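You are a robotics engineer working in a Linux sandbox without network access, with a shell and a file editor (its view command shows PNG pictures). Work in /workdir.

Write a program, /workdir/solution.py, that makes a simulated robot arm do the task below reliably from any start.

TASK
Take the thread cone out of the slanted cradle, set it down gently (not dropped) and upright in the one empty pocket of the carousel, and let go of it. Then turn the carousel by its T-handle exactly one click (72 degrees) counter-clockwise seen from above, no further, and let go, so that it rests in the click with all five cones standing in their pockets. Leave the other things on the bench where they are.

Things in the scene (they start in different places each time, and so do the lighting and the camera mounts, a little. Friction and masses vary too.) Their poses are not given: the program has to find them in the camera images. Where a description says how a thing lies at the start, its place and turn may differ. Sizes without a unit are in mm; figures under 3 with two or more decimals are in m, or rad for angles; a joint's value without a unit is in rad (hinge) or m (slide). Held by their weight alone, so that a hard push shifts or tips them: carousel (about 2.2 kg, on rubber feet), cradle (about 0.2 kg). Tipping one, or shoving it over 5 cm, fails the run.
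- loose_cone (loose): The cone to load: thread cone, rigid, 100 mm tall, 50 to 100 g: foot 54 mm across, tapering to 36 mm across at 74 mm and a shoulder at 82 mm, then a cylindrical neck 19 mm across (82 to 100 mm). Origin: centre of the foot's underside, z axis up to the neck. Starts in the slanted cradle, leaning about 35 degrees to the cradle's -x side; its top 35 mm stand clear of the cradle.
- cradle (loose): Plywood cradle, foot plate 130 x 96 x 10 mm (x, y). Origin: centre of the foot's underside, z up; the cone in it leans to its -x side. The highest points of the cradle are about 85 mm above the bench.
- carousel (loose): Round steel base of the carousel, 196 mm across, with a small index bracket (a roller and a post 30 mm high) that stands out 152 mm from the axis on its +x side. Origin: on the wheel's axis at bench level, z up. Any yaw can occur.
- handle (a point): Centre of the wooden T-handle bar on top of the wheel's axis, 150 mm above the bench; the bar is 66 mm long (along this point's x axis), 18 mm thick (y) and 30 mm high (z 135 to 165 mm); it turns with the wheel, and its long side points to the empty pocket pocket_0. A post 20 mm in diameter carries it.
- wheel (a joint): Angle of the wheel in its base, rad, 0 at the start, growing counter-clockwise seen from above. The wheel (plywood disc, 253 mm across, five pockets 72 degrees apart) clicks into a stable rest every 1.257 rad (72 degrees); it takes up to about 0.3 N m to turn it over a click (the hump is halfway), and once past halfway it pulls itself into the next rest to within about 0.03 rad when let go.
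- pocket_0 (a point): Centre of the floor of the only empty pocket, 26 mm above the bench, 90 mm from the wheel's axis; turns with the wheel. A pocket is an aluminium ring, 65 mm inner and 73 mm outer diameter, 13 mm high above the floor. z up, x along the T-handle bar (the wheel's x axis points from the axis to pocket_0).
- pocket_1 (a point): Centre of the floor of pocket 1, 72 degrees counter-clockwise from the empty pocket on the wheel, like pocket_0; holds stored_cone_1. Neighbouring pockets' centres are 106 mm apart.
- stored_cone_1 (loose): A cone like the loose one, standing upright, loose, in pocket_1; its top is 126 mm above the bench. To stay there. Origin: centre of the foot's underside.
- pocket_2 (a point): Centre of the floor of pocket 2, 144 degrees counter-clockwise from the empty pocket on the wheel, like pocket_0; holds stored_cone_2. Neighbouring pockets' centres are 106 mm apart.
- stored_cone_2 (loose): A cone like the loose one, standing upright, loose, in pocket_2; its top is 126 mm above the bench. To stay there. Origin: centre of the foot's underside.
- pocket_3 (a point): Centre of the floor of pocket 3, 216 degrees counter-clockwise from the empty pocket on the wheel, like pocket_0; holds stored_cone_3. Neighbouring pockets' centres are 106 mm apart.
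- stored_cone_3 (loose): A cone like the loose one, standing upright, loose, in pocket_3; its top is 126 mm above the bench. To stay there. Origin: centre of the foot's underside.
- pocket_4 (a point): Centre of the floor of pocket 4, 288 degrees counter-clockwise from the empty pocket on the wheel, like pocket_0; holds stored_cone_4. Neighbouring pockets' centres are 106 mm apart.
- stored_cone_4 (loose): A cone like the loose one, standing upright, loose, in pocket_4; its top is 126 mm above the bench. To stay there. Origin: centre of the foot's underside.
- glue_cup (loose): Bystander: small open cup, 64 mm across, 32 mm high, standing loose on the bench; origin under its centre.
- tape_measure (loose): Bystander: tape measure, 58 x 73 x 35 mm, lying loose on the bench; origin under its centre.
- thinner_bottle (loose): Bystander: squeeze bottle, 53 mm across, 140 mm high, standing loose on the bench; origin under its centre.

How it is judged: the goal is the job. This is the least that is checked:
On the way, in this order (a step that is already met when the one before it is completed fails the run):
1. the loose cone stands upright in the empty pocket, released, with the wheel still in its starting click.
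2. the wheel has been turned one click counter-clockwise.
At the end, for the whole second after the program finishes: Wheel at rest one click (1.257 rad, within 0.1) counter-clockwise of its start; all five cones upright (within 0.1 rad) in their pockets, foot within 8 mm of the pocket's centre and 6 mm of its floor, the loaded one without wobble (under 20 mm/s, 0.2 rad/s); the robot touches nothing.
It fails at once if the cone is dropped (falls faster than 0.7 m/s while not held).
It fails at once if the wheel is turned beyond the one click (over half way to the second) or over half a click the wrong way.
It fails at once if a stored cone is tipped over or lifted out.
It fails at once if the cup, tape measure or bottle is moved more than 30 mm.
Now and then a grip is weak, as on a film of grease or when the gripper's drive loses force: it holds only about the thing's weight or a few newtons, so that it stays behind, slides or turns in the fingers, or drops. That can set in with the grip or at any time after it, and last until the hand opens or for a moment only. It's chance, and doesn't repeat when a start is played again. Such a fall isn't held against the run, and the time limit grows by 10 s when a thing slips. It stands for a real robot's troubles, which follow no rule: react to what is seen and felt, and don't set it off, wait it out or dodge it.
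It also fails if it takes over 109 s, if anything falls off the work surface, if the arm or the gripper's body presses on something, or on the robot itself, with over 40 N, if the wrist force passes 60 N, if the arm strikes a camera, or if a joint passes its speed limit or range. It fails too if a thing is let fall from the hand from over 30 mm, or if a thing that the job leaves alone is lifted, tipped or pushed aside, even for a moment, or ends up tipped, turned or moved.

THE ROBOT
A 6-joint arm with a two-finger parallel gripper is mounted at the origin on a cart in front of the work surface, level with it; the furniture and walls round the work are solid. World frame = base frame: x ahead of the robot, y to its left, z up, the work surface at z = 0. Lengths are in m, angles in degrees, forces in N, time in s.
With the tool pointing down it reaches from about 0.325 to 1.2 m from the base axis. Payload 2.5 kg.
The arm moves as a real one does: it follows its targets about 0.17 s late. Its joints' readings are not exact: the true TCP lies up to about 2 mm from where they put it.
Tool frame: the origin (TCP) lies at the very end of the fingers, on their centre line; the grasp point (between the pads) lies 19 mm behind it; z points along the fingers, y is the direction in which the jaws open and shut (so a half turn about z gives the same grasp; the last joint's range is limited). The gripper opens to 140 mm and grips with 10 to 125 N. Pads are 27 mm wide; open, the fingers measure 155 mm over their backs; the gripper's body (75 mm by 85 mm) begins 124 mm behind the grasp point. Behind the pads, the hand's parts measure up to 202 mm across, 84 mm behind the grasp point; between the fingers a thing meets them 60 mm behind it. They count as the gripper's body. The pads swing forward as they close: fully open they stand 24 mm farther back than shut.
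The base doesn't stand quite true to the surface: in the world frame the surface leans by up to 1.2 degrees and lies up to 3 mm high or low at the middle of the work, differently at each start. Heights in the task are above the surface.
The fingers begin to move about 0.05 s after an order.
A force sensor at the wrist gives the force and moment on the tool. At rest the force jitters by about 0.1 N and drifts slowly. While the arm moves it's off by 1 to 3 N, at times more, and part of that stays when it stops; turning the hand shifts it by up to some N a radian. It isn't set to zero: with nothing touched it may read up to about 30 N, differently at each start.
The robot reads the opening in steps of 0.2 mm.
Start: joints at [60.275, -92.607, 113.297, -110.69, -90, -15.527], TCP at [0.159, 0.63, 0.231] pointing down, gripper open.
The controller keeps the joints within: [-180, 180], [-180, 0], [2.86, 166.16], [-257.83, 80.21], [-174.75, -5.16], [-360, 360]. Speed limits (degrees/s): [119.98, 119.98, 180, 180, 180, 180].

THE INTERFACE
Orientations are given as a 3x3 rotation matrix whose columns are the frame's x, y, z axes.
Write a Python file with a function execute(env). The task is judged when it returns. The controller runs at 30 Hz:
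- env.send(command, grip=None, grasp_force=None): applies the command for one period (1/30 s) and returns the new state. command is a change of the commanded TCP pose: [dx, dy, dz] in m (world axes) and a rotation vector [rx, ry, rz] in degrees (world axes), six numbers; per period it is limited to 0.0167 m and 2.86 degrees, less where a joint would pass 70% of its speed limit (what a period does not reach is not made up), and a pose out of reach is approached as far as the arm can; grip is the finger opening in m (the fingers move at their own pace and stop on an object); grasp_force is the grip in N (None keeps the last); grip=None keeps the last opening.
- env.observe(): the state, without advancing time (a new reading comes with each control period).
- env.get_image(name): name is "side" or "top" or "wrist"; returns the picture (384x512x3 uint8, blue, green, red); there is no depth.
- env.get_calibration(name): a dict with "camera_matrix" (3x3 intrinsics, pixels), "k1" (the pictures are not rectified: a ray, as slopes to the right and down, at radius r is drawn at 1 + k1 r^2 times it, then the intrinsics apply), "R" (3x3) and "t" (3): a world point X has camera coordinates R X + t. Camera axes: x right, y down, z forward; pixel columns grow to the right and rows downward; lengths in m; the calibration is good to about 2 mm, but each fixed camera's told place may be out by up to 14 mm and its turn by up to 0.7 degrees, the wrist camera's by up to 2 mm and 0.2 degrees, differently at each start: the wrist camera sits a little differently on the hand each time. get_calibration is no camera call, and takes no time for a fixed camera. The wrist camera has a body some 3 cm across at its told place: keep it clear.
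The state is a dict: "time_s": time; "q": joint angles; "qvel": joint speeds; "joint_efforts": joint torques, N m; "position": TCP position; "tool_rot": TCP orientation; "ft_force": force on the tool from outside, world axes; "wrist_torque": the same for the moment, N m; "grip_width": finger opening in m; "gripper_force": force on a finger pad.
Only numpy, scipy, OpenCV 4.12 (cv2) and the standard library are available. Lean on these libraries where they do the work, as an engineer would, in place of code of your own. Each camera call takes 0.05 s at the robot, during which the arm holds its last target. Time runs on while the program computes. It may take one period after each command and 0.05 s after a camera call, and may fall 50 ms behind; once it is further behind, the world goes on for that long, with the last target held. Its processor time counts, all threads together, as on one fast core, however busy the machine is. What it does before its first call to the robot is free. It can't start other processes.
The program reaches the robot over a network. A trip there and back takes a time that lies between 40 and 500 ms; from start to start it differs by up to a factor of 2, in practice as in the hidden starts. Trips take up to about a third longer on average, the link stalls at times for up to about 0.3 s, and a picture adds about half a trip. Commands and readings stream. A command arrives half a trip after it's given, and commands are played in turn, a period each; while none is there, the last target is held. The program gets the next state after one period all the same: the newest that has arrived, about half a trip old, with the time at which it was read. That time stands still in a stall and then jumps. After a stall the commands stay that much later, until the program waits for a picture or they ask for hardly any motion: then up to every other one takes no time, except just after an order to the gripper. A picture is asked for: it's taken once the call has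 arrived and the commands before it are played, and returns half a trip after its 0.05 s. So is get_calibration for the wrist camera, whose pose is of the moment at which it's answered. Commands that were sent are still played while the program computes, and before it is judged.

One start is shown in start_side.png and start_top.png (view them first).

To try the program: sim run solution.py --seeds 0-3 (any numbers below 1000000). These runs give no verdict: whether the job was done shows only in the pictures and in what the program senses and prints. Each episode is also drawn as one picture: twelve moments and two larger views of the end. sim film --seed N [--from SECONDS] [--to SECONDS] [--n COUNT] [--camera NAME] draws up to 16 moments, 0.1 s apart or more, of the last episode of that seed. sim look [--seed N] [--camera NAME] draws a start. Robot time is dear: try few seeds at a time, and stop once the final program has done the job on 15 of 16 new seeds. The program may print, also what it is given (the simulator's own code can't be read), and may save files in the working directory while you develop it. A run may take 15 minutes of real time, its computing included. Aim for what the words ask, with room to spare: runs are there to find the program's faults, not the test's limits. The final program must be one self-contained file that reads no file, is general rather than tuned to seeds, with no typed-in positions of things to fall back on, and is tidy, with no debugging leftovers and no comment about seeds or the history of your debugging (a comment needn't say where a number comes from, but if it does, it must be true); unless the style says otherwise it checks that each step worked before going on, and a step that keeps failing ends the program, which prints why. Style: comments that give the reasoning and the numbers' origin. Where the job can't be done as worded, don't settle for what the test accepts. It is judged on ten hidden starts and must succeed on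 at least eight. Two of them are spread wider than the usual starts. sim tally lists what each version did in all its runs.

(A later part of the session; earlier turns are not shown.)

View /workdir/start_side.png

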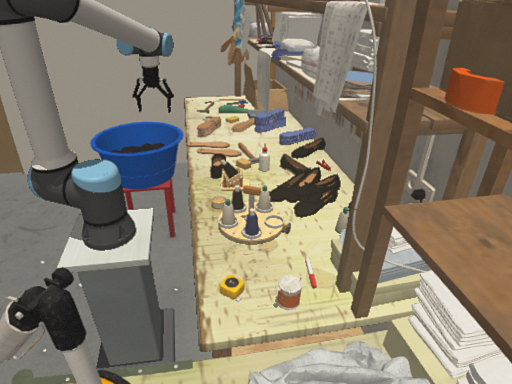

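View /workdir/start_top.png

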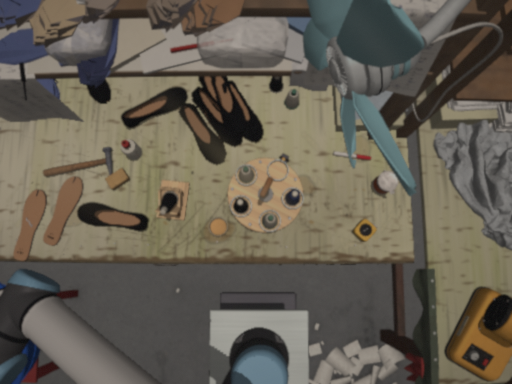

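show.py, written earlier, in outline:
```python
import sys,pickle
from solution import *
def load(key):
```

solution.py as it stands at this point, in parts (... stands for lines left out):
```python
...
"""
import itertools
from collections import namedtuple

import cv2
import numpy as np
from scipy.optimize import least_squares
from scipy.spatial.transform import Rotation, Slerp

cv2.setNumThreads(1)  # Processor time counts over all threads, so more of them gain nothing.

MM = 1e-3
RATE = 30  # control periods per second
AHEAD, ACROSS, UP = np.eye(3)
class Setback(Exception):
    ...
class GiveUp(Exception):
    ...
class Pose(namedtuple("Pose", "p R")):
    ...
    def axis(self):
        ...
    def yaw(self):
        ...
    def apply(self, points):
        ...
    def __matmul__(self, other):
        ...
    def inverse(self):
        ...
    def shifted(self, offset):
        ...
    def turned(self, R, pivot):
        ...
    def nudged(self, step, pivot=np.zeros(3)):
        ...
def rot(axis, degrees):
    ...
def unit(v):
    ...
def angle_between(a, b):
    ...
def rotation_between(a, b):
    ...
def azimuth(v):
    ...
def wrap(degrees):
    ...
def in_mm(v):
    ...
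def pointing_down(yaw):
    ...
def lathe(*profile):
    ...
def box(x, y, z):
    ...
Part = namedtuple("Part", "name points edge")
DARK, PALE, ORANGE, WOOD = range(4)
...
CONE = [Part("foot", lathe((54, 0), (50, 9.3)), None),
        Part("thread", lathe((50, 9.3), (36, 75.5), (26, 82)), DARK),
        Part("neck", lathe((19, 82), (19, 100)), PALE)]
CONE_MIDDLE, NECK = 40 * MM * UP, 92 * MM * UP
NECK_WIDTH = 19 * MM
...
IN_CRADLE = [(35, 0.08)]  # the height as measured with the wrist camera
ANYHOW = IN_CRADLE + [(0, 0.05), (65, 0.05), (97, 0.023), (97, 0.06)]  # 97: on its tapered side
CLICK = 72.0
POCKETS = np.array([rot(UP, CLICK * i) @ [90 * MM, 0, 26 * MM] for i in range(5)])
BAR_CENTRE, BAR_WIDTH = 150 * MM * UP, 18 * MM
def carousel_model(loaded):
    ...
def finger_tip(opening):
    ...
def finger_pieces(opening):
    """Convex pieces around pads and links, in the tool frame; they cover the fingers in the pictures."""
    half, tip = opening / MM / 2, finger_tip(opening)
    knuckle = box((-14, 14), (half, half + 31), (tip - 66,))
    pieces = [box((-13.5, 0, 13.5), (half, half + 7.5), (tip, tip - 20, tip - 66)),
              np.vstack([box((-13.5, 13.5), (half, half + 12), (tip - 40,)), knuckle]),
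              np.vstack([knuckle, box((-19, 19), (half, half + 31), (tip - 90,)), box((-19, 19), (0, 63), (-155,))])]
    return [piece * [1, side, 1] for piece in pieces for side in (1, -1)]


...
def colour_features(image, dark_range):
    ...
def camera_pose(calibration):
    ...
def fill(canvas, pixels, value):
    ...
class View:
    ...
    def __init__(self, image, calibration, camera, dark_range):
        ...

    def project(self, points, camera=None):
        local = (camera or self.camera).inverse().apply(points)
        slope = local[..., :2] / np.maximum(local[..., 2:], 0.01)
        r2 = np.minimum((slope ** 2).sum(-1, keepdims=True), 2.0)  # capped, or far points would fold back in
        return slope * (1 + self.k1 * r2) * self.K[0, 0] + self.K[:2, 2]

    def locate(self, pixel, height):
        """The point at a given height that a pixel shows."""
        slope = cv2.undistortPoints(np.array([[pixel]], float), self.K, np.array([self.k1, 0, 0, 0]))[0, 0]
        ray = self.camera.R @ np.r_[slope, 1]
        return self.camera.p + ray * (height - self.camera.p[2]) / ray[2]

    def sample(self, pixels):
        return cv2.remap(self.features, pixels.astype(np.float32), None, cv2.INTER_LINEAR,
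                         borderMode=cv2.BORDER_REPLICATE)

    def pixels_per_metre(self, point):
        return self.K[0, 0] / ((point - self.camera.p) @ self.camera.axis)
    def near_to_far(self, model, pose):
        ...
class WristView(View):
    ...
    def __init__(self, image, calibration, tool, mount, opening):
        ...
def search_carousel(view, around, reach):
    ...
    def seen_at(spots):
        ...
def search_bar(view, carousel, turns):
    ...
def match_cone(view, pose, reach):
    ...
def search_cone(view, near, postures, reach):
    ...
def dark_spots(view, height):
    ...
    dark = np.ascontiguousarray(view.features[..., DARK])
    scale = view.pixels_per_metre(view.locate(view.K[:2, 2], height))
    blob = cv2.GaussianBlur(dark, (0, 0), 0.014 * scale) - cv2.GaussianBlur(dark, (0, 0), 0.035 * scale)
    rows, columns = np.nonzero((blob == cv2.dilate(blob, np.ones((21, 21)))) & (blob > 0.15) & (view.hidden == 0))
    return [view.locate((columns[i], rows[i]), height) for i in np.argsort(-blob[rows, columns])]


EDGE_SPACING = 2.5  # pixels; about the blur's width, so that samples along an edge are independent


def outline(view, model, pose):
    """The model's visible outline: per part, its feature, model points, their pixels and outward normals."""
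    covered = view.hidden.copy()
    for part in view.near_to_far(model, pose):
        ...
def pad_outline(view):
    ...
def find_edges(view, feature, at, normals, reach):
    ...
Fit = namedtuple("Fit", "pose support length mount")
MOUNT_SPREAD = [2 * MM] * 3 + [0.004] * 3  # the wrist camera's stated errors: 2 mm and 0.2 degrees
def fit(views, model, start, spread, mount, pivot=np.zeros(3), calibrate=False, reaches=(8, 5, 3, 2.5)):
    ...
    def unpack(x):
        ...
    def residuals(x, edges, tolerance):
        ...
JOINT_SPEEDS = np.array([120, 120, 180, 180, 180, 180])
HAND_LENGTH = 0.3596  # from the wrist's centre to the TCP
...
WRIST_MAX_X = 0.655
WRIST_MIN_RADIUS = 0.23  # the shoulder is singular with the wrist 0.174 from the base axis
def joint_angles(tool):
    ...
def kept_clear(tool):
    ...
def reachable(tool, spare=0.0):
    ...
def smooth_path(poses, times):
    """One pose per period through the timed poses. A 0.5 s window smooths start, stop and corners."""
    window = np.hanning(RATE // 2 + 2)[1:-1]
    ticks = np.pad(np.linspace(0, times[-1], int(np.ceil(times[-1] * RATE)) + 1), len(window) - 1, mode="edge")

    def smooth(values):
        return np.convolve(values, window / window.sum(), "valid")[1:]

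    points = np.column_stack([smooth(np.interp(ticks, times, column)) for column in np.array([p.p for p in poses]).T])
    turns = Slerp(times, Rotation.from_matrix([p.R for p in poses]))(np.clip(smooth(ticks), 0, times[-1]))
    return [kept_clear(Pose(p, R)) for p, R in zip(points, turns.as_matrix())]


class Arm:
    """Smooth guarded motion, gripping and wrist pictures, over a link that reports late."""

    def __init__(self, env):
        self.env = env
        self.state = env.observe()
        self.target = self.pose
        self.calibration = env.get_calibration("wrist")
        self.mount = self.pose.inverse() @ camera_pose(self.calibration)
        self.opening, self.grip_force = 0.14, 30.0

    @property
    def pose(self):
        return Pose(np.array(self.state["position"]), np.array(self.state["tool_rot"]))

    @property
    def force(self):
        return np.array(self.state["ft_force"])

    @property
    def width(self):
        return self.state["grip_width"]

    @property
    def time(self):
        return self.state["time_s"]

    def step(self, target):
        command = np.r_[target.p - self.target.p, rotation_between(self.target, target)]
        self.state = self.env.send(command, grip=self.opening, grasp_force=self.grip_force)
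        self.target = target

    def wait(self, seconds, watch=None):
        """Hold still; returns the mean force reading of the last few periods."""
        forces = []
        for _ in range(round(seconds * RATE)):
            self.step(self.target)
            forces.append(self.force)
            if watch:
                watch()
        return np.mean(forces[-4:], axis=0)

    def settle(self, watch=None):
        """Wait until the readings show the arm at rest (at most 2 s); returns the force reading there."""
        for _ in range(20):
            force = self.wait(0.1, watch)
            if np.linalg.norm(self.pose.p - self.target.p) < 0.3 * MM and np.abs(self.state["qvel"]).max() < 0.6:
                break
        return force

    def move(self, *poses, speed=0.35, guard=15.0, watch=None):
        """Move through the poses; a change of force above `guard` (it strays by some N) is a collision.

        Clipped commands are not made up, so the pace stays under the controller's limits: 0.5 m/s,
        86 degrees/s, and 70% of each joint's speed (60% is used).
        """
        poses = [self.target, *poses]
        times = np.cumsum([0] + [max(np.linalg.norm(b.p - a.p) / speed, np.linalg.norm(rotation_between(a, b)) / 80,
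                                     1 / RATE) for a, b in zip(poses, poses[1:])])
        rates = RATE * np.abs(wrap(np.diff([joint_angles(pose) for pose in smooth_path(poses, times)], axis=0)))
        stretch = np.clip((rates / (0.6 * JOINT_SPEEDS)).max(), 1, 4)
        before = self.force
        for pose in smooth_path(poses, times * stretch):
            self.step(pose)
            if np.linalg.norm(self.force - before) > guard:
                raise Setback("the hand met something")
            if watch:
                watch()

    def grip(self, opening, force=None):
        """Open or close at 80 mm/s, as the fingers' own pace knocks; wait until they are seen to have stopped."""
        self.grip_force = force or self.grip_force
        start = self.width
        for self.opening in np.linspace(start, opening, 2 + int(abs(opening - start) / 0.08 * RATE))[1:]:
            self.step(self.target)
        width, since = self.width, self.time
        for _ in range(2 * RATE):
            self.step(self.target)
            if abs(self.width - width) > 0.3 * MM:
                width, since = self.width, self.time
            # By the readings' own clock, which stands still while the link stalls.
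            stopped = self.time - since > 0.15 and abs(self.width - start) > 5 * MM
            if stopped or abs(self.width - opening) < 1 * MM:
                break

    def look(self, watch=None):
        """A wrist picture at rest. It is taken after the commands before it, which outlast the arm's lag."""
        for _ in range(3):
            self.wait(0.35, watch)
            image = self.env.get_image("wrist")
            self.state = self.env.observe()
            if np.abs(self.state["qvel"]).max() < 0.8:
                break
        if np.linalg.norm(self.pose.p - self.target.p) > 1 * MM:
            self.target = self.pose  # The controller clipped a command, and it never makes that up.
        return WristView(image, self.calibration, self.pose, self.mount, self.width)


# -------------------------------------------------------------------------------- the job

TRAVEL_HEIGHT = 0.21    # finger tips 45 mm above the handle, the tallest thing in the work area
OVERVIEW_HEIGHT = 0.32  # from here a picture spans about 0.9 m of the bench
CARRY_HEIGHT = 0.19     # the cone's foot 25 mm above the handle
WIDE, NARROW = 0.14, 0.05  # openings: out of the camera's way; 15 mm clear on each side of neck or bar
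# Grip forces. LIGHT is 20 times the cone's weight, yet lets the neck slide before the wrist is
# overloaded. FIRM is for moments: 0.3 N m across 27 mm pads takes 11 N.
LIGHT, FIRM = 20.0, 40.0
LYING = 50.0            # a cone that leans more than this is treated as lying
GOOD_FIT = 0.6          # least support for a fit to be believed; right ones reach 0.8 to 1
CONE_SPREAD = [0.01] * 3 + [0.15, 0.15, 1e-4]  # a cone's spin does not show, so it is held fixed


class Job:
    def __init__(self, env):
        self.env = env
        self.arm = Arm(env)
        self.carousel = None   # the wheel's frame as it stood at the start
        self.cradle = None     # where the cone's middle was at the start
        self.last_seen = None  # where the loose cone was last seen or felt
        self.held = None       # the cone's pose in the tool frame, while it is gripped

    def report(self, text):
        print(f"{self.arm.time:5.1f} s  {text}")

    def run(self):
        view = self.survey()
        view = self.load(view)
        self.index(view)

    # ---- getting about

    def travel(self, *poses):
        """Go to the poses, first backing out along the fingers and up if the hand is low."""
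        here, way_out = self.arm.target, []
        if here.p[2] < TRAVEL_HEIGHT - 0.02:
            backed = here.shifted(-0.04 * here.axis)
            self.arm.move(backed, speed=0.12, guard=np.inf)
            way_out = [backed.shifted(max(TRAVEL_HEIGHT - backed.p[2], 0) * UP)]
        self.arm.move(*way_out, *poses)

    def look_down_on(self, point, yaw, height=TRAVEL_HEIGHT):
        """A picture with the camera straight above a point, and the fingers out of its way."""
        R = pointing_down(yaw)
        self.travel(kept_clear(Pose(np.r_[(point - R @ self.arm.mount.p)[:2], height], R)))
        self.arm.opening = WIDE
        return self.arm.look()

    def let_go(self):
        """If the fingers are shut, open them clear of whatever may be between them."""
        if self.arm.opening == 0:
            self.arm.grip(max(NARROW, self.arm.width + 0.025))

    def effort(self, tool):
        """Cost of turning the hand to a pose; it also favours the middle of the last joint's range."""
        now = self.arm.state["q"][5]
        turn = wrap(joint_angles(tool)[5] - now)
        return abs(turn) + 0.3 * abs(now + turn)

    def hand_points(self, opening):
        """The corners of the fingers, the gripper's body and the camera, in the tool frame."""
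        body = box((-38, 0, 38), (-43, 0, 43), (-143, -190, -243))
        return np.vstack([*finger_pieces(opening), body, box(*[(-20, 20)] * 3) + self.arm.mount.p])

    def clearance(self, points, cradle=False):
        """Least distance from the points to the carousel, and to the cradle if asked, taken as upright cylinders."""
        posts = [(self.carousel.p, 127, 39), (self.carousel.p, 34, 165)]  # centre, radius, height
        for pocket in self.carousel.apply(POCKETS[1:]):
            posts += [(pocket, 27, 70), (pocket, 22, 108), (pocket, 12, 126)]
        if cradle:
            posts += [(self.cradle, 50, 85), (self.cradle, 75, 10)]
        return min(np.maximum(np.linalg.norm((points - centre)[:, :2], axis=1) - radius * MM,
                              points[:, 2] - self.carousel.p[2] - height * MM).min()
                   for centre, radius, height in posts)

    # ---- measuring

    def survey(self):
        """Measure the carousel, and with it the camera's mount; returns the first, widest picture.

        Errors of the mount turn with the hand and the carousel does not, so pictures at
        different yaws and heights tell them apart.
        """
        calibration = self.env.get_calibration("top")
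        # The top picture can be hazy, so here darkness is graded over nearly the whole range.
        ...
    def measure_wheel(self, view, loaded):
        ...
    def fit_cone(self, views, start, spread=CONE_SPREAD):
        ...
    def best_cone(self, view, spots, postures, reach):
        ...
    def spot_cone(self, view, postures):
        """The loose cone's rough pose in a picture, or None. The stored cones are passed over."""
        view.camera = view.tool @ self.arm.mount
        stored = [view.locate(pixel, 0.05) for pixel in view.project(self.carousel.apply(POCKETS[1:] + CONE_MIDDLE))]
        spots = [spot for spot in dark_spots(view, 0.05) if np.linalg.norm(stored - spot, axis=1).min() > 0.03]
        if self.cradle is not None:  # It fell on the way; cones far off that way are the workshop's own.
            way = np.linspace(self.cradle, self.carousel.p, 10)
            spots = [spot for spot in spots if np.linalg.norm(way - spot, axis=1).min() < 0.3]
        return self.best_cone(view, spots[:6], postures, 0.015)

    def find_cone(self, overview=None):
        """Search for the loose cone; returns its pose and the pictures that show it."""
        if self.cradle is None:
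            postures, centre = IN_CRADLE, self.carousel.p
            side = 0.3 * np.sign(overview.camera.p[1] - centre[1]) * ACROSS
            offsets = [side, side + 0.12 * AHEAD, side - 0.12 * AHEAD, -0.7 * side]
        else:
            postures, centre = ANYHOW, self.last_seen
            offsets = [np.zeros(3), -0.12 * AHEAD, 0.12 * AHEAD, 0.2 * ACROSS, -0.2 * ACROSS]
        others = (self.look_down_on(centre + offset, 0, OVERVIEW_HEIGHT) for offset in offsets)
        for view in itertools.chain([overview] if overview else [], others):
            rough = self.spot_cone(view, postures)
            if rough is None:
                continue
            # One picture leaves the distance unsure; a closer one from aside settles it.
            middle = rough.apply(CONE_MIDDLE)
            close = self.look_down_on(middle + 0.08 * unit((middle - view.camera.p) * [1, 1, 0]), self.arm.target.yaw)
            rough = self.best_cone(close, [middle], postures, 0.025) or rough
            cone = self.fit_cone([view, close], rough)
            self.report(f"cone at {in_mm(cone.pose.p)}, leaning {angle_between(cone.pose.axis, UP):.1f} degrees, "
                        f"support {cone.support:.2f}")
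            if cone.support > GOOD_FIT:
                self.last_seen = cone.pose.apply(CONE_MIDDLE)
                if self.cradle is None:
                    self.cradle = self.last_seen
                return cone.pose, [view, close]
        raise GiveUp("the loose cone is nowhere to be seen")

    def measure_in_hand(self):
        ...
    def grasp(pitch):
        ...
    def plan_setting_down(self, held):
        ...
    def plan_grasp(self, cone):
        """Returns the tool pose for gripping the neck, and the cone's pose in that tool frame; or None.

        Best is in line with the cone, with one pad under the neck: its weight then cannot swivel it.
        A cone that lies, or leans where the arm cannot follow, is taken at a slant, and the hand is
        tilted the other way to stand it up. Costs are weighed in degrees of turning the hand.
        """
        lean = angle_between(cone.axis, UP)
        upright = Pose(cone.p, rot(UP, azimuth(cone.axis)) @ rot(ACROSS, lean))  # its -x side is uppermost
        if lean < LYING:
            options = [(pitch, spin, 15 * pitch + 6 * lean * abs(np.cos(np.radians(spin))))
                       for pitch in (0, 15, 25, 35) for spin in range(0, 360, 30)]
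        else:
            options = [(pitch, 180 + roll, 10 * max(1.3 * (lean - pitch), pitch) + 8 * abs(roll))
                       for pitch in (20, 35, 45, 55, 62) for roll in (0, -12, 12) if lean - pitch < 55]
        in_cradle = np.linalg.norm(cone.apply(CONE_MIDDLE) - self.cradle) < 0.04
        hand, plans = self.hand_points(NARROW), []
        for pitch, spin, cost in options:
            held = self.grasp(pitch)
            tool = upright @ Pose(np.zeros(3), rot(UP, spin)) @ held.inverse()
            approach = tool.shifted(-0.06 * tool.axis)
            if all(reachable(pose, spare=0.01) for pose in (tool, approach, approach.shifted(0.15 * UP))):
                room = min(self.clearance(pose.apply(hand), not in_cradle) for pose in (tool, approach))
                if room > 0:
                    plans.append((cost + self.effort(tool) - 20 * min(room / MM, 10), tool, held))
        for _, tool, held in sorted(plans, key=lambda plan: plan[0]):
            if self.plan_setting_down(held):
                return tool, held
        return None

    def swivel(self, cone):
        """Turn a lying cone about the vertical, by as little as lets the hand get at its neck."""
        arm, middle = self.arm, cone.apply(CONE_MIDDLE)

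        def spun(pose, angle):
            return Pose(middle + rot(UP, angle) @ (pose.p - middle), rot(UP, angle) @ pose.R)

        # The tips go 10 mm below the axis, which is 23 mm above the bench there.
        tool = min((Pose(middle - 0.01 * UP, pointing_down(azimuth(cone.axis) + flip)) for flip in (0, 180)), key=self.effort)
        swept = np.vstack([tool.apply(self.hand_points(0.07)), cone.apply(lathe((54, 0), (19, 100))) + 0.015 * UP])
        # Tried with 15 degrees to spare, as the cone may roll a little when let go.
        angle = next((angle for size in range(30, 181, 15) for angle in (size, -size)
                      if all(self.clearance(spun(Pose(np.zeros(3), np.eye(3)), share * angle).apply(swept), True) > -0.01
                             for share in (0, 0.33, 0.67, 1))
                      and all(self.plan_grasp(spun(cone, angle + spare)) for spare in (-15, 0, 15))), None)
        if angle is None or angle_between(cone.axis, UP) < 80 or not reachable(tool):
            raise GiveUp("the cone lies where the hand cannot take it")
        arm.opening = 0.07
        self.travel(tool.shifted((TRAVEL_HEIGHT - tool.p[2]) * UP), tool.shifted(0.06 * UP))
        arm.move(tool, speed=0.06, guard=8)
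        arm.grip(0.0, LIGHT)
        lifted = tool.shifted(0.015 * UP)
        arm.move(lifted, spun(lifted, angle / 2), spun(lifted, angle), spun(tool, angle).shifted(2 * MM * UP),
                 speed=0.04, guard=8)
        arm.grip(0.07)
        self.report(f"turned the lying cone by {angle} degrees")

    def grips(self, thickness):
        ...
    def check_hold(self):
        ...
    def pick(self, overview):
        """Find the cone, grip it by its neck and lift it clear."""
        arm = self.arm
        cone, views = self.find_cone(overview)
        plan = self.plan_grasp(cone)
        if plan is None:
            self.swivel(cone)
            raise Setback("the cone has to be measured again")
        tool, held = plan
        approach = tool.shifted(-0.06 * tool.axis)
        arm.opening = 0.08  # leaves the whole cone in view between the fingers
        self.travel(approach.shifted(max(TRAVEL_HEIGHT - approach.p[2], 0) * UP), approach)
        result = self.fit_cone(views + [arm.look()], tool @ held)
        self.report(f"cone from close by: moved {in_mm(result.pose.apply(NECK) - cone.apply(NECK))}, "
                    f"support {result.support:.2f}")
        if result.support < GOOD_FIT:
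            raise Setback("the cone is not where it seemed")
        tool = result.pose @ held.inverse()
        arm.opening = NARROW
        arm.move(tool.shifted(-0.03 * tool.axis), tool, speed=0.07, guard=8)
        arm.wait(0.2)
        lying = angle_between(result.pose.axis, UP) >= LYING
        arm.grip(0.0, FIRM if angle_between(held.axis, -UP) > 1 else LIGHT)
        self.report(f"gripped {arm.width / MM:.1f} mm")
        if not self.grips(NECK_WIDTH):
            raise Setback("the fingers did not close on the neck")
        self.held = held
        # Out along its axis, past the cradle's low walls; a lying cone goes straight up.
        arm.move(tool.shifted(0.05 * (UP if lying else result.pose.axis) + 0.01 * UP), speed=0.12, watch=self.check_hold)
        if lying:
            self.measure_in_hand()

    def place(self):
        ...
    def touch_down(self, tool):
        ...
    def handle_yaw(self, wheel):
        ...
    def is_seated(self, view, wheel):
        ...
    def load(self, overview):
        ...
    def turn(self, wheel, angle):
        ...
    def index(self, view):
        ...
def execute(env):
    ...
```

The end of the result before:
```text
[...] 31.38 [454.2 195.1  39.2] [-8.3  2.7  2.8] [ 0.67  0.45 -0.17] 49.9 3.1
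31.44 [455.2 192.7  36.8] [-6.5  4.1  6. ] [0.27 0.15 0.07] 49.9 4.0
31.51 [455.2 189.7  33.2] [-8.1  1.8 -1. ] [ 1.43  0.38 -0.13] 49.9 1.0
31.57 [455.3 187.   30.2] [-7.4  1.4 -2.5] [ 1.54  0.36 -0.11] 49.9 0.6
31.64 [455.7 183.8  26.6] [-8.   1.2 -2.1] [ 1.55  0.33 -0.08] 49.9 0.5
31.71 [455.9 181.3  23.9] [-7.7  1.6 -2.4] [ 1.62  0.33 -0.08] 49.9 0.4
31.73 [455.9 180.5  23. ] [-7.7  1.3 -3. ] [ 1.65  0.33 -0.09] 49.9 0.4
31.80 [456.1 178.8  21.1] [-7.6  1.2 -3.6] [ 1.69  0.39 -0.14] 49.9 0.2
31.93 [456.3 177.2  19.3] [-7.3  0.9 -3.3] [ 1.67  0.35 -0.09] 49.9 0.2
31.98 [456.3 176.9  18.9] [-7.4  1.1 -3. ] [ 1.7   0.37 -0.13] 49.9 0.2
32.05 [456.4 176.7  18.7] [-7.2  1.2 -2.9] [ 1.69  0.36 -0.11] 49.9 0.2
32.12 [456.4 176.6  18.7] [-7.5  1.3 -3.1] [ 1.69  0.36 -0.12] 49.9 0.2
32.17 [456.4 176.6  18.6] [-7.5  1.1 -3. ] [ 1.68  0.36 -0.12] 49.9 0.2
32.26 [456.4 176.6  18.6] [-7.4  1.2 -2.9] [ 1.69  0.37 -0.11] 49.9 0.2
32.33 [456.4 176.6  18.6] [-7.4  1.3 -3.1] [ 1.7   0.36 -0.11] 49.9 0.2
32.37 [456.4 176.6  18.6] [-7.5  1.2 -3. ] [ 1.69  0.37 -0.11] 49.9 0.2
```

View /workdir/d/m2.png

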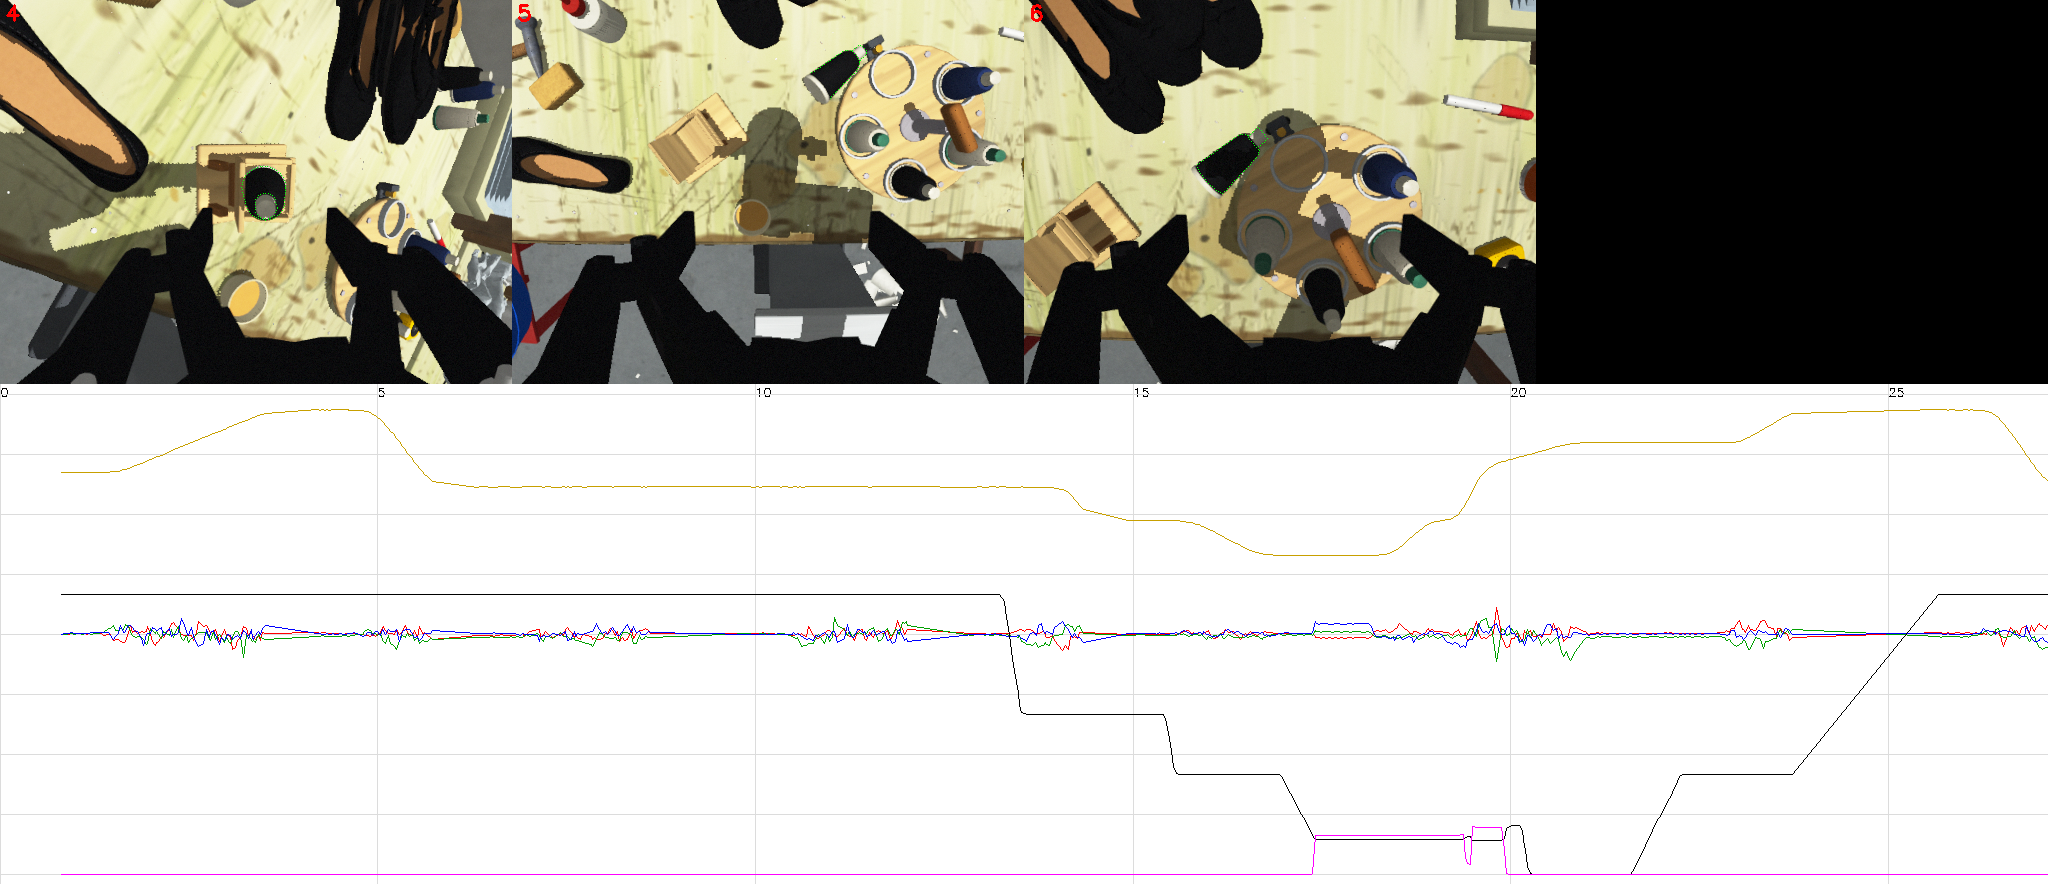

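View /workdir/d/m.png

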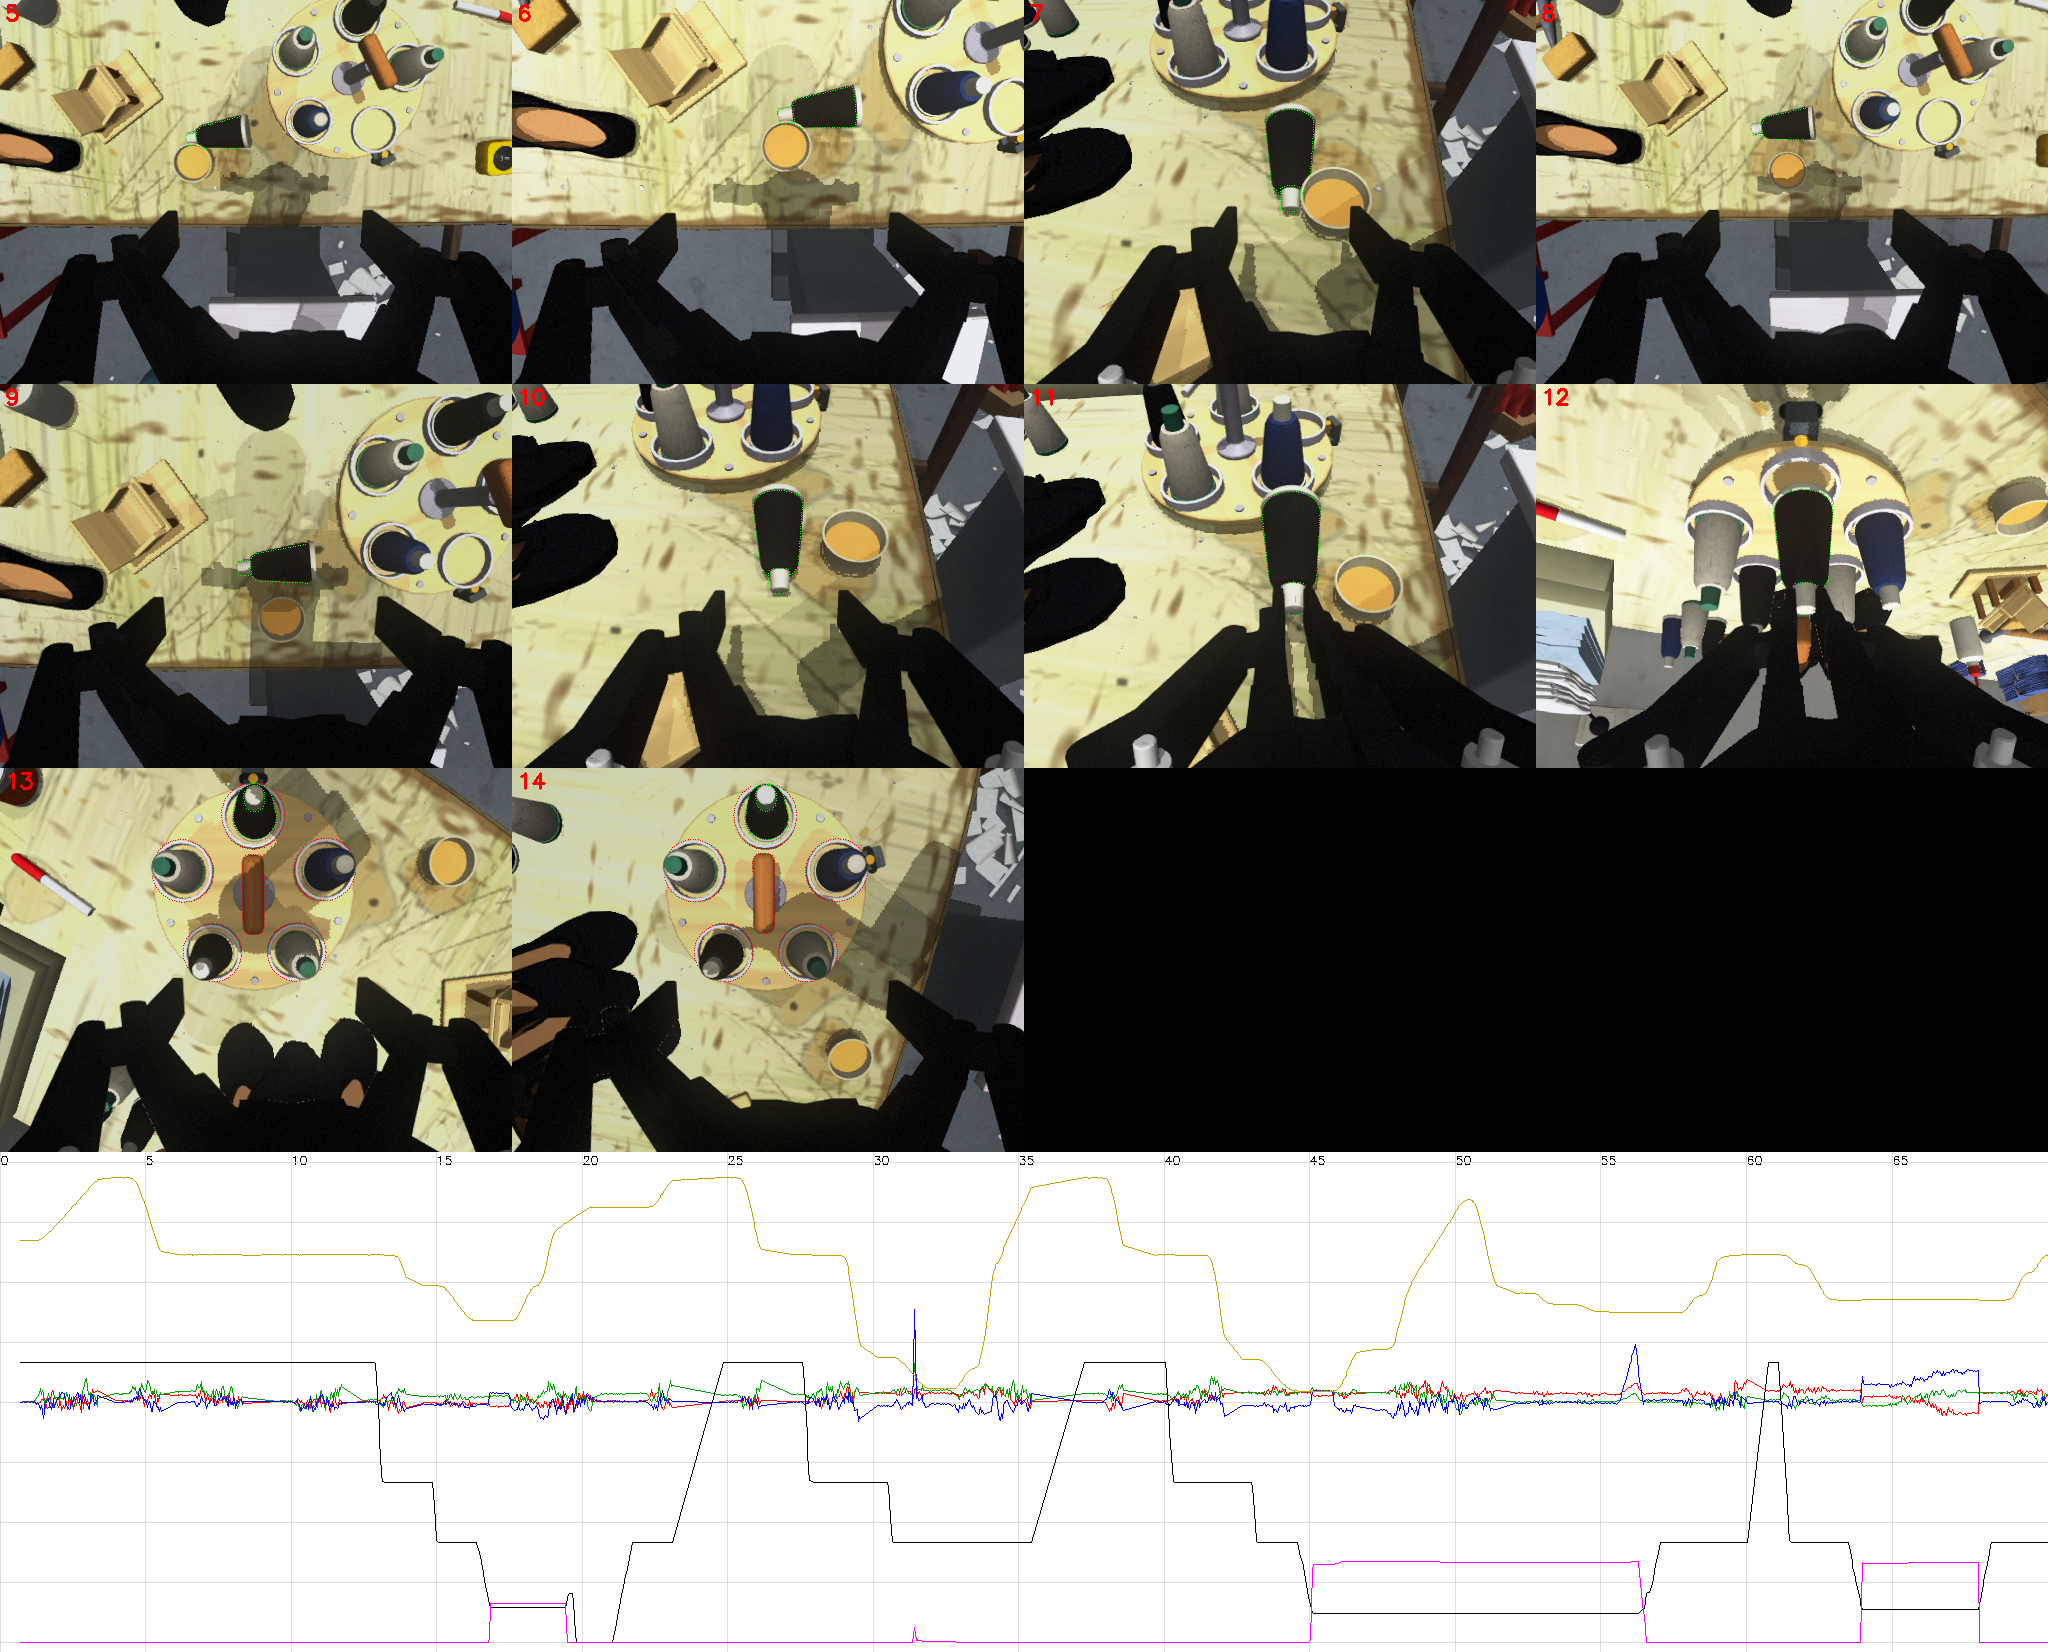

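```bash
cd /workdir; cat > t12.py <<'E'
from show import *
ims=[]
for k,i in [(20300,5),(20300,6),(32906,5),(32906,6),(43538,5),(43538,6),(34069,5),(35246,5),(1397,0),(5424,0),(11378,0),(16943,3)]:
    V,F,L=load(k);v,im=V[i];w=cv2.blur(v.features[...,WOOD],(3,3));med=np.median(w[v.hidden==0])
    m=cv2.morphologyEx(((np.abs(w-med)>.17)&(v.hidden==0)).astype(np.uint8),cv2.MORPH_OPEN,np.ones((7,7),np.uint8))
    im=im.copy();cv2.drawContours(im,cv2.findContours(m,cv2.RETR_LIST,1)[0],-1,(255,0,255),1);ims.append(im);print(med)
cv2.imwrite('d/m.png',np.vstack([np.hstack(ims[i:i+4]) for i in range(0,12,4)]))
E
python3 t12.py
```

View /workdir/d/m.png

```text
0.21535304
0.2200842
0.23317918
0.241433
0.25724405
0.26755598
0.21261336
0.2794201
0.2396782
0.23254195
0.25805664
0.23549668
```

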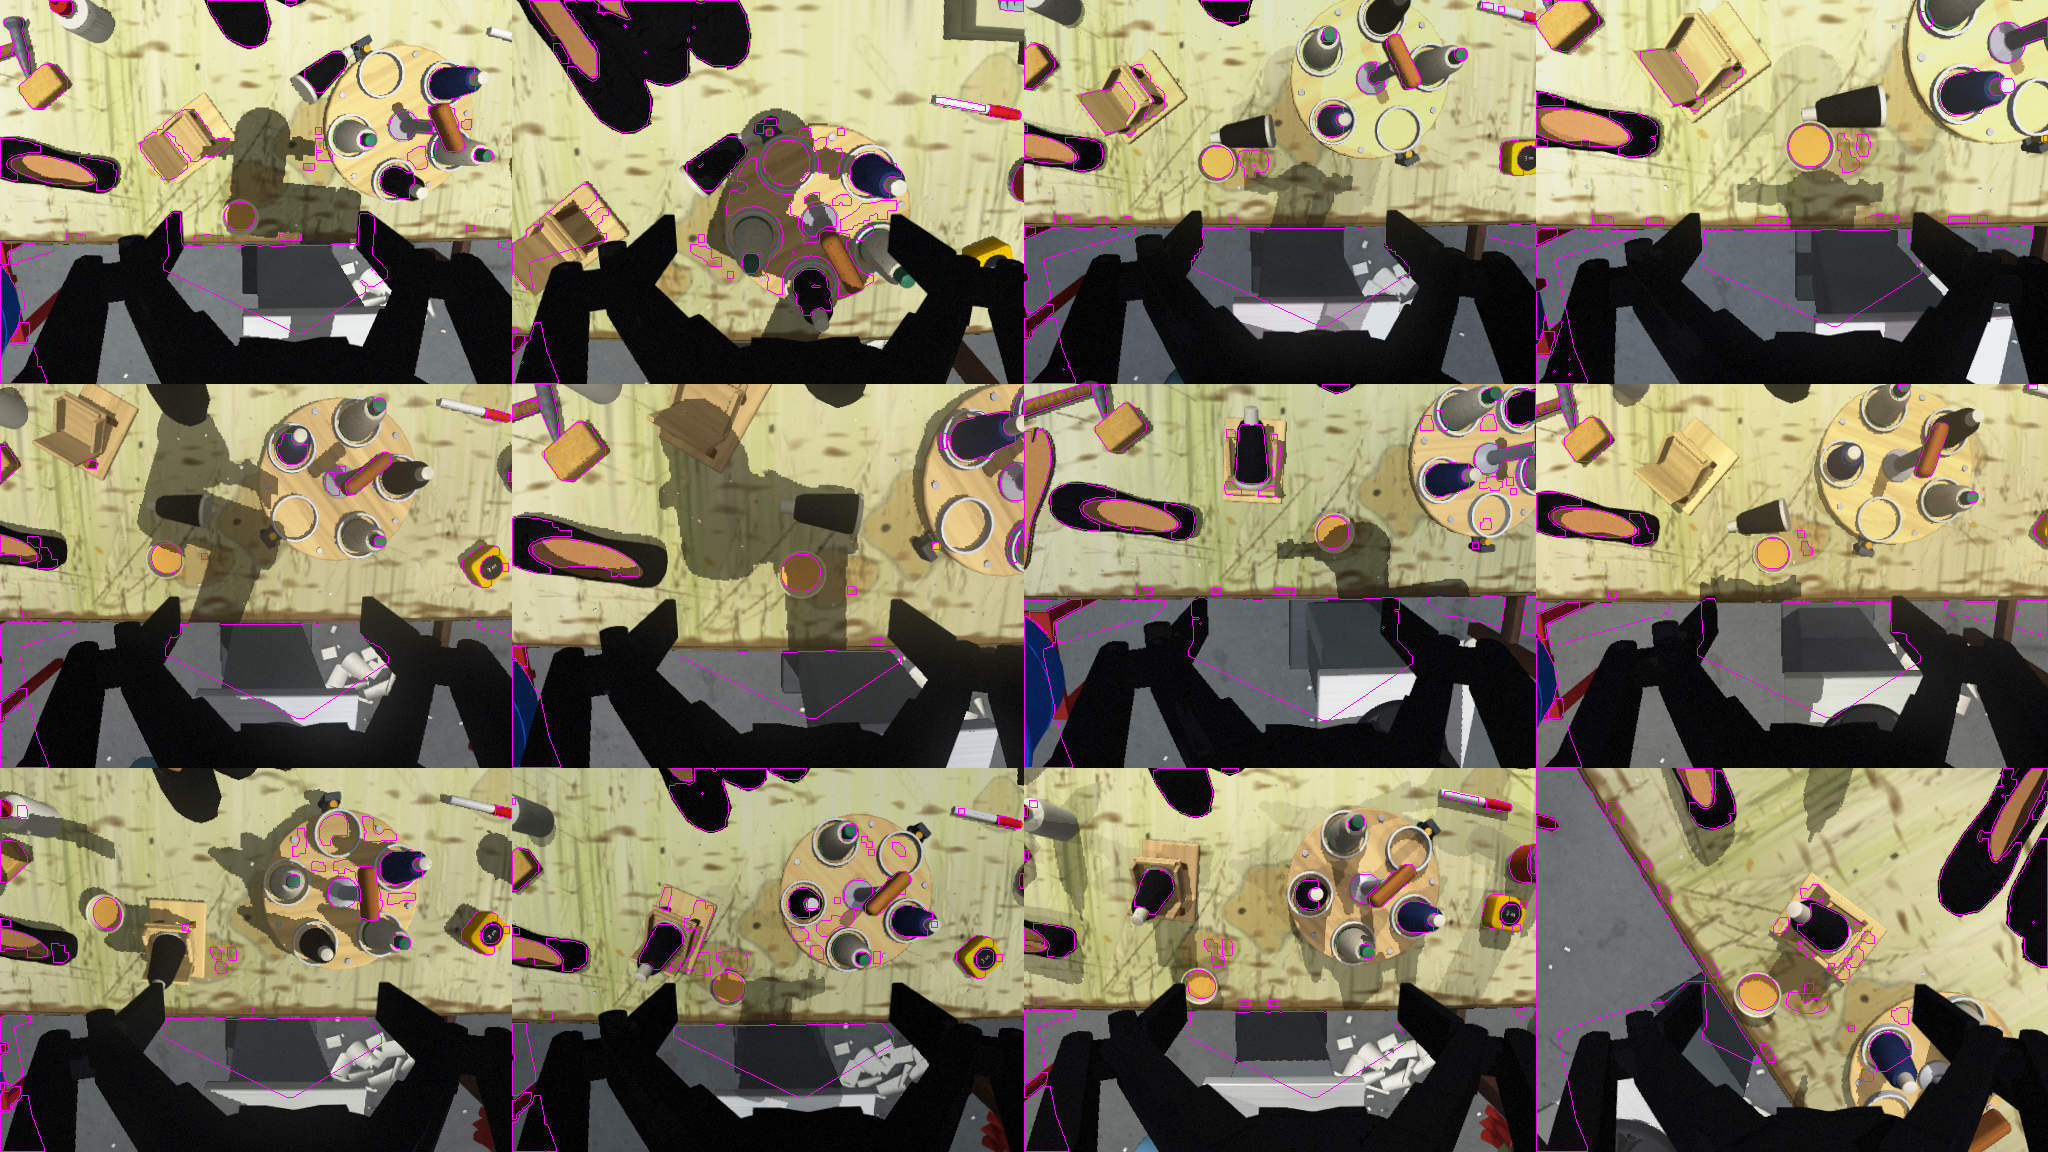

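```bash
cd /workdir; python3 - <<'E'
s=open('solution.py').read()
def rep(a,b):
    global s
    assert s.count(a)==1,(s.count(a),a); s=s.replace(a,b)
def block(start,end,new):
    global s
    i=s.index(start);j=s.index(end,i); s=s[:i]+new+s[j:]
block("    def locate(","    def sample",'''    def locate(self, pixels, height):
        """The points at a given height that the pixels show."""
        pixels = np.asarray(pixels, float)
        slopes = cv2.undistortPoints(pixels.reshape(-1, 1, 2), self.K, np.array([self.k1, 0, 0, 0]))[:, 0]
        rays = np.c_[slopes, np.ones(len(slopes))] @ self.camera.R.T
        return (self.camera.p + rays * (height - self.camera.p[2]) / rays[:, 2:]).reshape(*pixels.shape[:-1], 3)

''')
rep("stored = [view.locate(pixel, 0.05) for pixel in view.project(self.carousel.apply(POCKETS[1:] + CONE_MIDDLE))]","stored = view.locate(view.project(self.carousel.apply(POCKETS[1:] + CONE_MIDDLE)), 0.05)")
rep("EDGE_SPACING = 2.5",'''def find_clutter(view, known):
    """Places (x, y) that do not look like bare bench, apart from the `known` solids (arrays of points).

    Cup and tape measure are much warmer in colour than the bench, its stains only a little;
    shoes and the floor beyond its edge are duller.
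    """
    features = cv2.blur(view.features, (3, 3))
    warmth = features[..., WOOD] - np.median(features[..., WOOD][view.hidden == 0])
    odd = ((warmth > 0.24) | (warmth - 0.1 * features[..., DARK] < -0.19)).astype(np.uint8)
    explained = view.hidden.copy()
    for points in known:
        fill(explained, view.project(points), 1)
    kernel = np.ones((7, 7), np.uint8)
    odd = cv2.morphologyEx(odd & (1 - cv2.dilate(explained, kernel)), cv2.MORPH_OPEN, kernel)
    pixels = 3 * np.argwhere(odd[::3, ::3])[:, ::-1]
    return view.locate(pixels, 0.02)[:, :2] if len(pixels) else np.empty((0, 2))


EDGE_SPACING = 2.5''')
rep("from scipy.spatial.transform","from scipy.spatial import KDTree\nfrom scipy.spatial.transform")
rep("        self.held = None       # the cone's","        self.clutter = None    # search tree of the places where other things lie near it\n        self.held = None       # the cone's")
rep("""                    self.cradle = self.last_seen
""","""                    self.cradle = self.last_seen
                known = [cone.pose.apply(part.points) for part in CONE]
                known += [self.carousel.apply(part.points) for part in carousel_model(False)]
                self.clutter = KDTree(find_clutter(view, known + [self.carousel.apply(lathe((253, 26)))]))
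""")
block("    def clearance","    # ---- measuring",'''    def clearance(self, points, cradle=False):
        """Least distance from the points to the carousel, the clutter and, if asked, the cradle."""
        # Upright cylinders, as (centre, radius, height): wheel, handle, index bracket, stored cones.
        posts = [(self.carousel.p, 127, 39), (self.carousel.p, 34, 165), (self.carousel.apply(0.137 * AHEAD), 18, 30)]
        for pocket in self.carousel.apply(POCKETS[1:]):
            posts += [(pocket, 27, 70), (pocket, 22, 108), (pocket, 12, 126)]
        if cradle:
            posts += [(self.cradle, 50, 85), (self.cradle, 75, 10)]
        heights = points[:, 2] - self.carousel.p[2]
        gaps = [np.maximum(np.linalg.norm((points - centre)[:, :2], axis=1) - radius * MM, heights - height * MM)
                for centre, radius, height in posts]
        # Clutter is taken to be as high as cup and tape measure, and 8 mm wider than its coloured part.
        aside, _ = self.clutter.query(points[:, :2], distance_upper_bound=0.05)
        return np.min(gaps + [np.maximum(aside - 8 * MM, heights - 35 * MM)])

''')
block("    def swivel","    def grips",'''    def plan_shift(self, cone):
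        """For a lying cone whose neck is out of the hand's reach: the least move after which it is not.

        Returns the tool pose and opening to take it from above and the tool pose to lay it down, or None.
        """
        middle, body = cone.apply(CONE_MIDDLE), cone.apply(lathe((54, 0), (45, 37), (36, 74), (19, 100))[::3])
        # (pads' centre along the axis, thickness there); near the centre of mass is best. The tips go
        # 7 mm below the axis, which leaves 8 mm to the bench at the neck.
        grips = [(Pose(cone.apply(along * MM * UP) - 7 * MM * UP, pointing_down(azimuth(cone.axis) + flip)),
                  (thickness + 14) * MM) for along, thickness in ((42, 48), (64, 42), (99, 19)) for flip in (0, 180)]
        grips = [(tool, opening) for tool, opening in grips
                 if reachable(tool) and self.clearance(tool.apply(self.hand_points(opening)), True) > 0]
        if not grips or angle_between(cone.axis, UP) < 80:
            return None
        tool, opening = min(grips[:2], key=lambda grip: self.effort(grip[0]))
        carried = np.vstack([body, tool.apply(self.hand_points(opening))])

        def motion(angle, shift):
            return Pose(shift, np.eye(3)).turned(rot(UP, angle), middle)

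        shifts = [np.zeros(3)] + [rot(UP, way) @ AHEAD * far for far in (0.05, 0.1) for way in range(0, 360, 45)]
        moves = sorted(itertools.product(range(-150, 151, 30), shifts), key=lambda m: abs(m[0]) + 1500 * np.linalg.norm(m[1]))
        for angle, shift in moves:
            # Room is left all round, and in direction, as the cone may roll a little when let go.
            if (self.clearance(motion(angle, shift).apply(body), True) > 0.02
                    and self.clearance(motion(angle, shift).apply(carried), True) > 0.005
                    and reachable(motion(angle, shift) @ tool)
                    and all(self.clearance(motion(k * angle, k * shift).apply(carried) + SHIFT_HEIGHT * UP, True) > 0
                            for k in (0.25, 0.5, 0.75))
                    and all(self.plan_grasp(motion(angle + spare, shift) @ cone) for spare in (0, -12, 12))):
                return tool, opening, motion(angle, shift) @ tool
        return None

    def shift_cone(self, cone):
        arm, plan = self.arm, self.plan_shift(cone)
        if plan is None:
            raise GiveUp("the cone lies where the hand cannot take it")
        start, opening, end = plan
        arm.opening = opening
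        self.travel(start.shifted((TRAVEL_HEIGHT - start.p[2]) * UP), start.shifted(0.06 * UP))
        arm.move(start, speed=0.05, guard=8)
        arm.grip(0.0, FIRM)
        arm.move(start.shifted(SHIFT_HEIGHT * UP), end.shifted(SHIFT_HEIGHT * UP), end.shifted(3 * MM * UP), speed=0.08)
        arm.grip(opening)
        self.last_seen = end.p

''')
rep("""            self.swivel(cone)
            raise Setback("the cone has to be measured again")""","""            self.shift_cone(cone)
            raise Setback("the cone lay awkwardly and was moved; it has to be measured again")""")
rep("WIDE, NARROW =","SHIFT_HEIGHT = 0.045    # lifts a lying cone over the clutter and the wheel's rim\nWIDE, NARROW =")
rep("box((-13.5, 0, 13.5), (half, half + 7.5), (tip, tip - 20, tip - 66))","box((-13.5, 0, 13.5), (half, half + 7.5), (tip, tip - 12, tip - 25, tip - 66))")
rep("for pose in (tool, approach))\n                if room","for pose in (tool, tool.shifted(-0.02 * tool.axis), approach))\n                if room")
open('solution.py','w').write(s)
E
cat > t13.py <<'E'
from show import *
import time
class A: pass
for k,i in [(20300,5),(32906,5),(43538,5),(35246,5)]:
    V,F,L=load(k);j=Job.__new__(Job);j.arm=A();j.arm.mount=Pose(*F[1][4]);j.arm.state={'q':[0,0,0,0,0,0]};j.carousel=Pose(*F[1][2])
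    j.cradle=Pose(*[f for f in F if f[0]==[0,3]][0][2]).apply(CONE_MIDDLE);c=Pose(*[f for f in F if f[0]==[5,6]][0][2])
    known=[c.apply(p.points) for p in CONE]+[j.carousel.apply(p.points) for p in carousel_model(False)]+[j.carousel.apply(lathe((253,26)))]
    j.clutter=KDTree(find_clutter(V[i][0],known));t=time.time()
    print(k,j.clutter.n,c.p,j.plan_grasp(c) is not None,end=' ');r=j.plan_shift(c);print(r and (r[0].p,r[1],r[2].p,wrap(r[2].yaw-r[0].yaw)),time.time()-t)
    print([round(j.clearance(Pose(c.apply(a*MM*UP)-7*MM*UP,pointing_down(azimuth(c.axis))).apply(j.hand_points((th+14)*MM)),True)*1e3,1) for a,th in ((42, 48), (64, 42), (99, 19))])
j.clutter=KDTree(np.empty((0,2)));print(j.clearance(np.zeros((2,3))))
E
python3 t13.py
```

```text
20300 2740 [0.566 0.062 0.018] False None 0.019408702850341797
[np.float64(-12.8), np.float64(-15.3), np.float64(-9.2)]
32906 2965 [0.469 0.082 0.034] False (array([0.464, 0.123, 0.021]), 0.062, array([0.514, 0.123, 0.021]), np.float64(0.0)) 0.22741127014160156
[np.float64(9.6), np.float64(-6.4), np.float64(-6.5)]
43538 2356 [0.497 0.117 0.026] True (array([0.503, 0.159, 0.014]), 0.062, array([0.503, 0.159, 0.014]), np.float64(0.0)) 0.29177379608154297
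[np.float64(14.9), np.float64(17.5), np.float64(28.1)]
35246 3438 [0.455 0.153 0.031] True (array([0.435, 0.249, 0.008]), 0.033, array([0.491, 0.21 , 0.008]), np.float64(60.0)) 0.5101745128631592
[np.float64(-7.1), np.float64(-5.4), np.float64(11.5)]
0.38438419528698836
```

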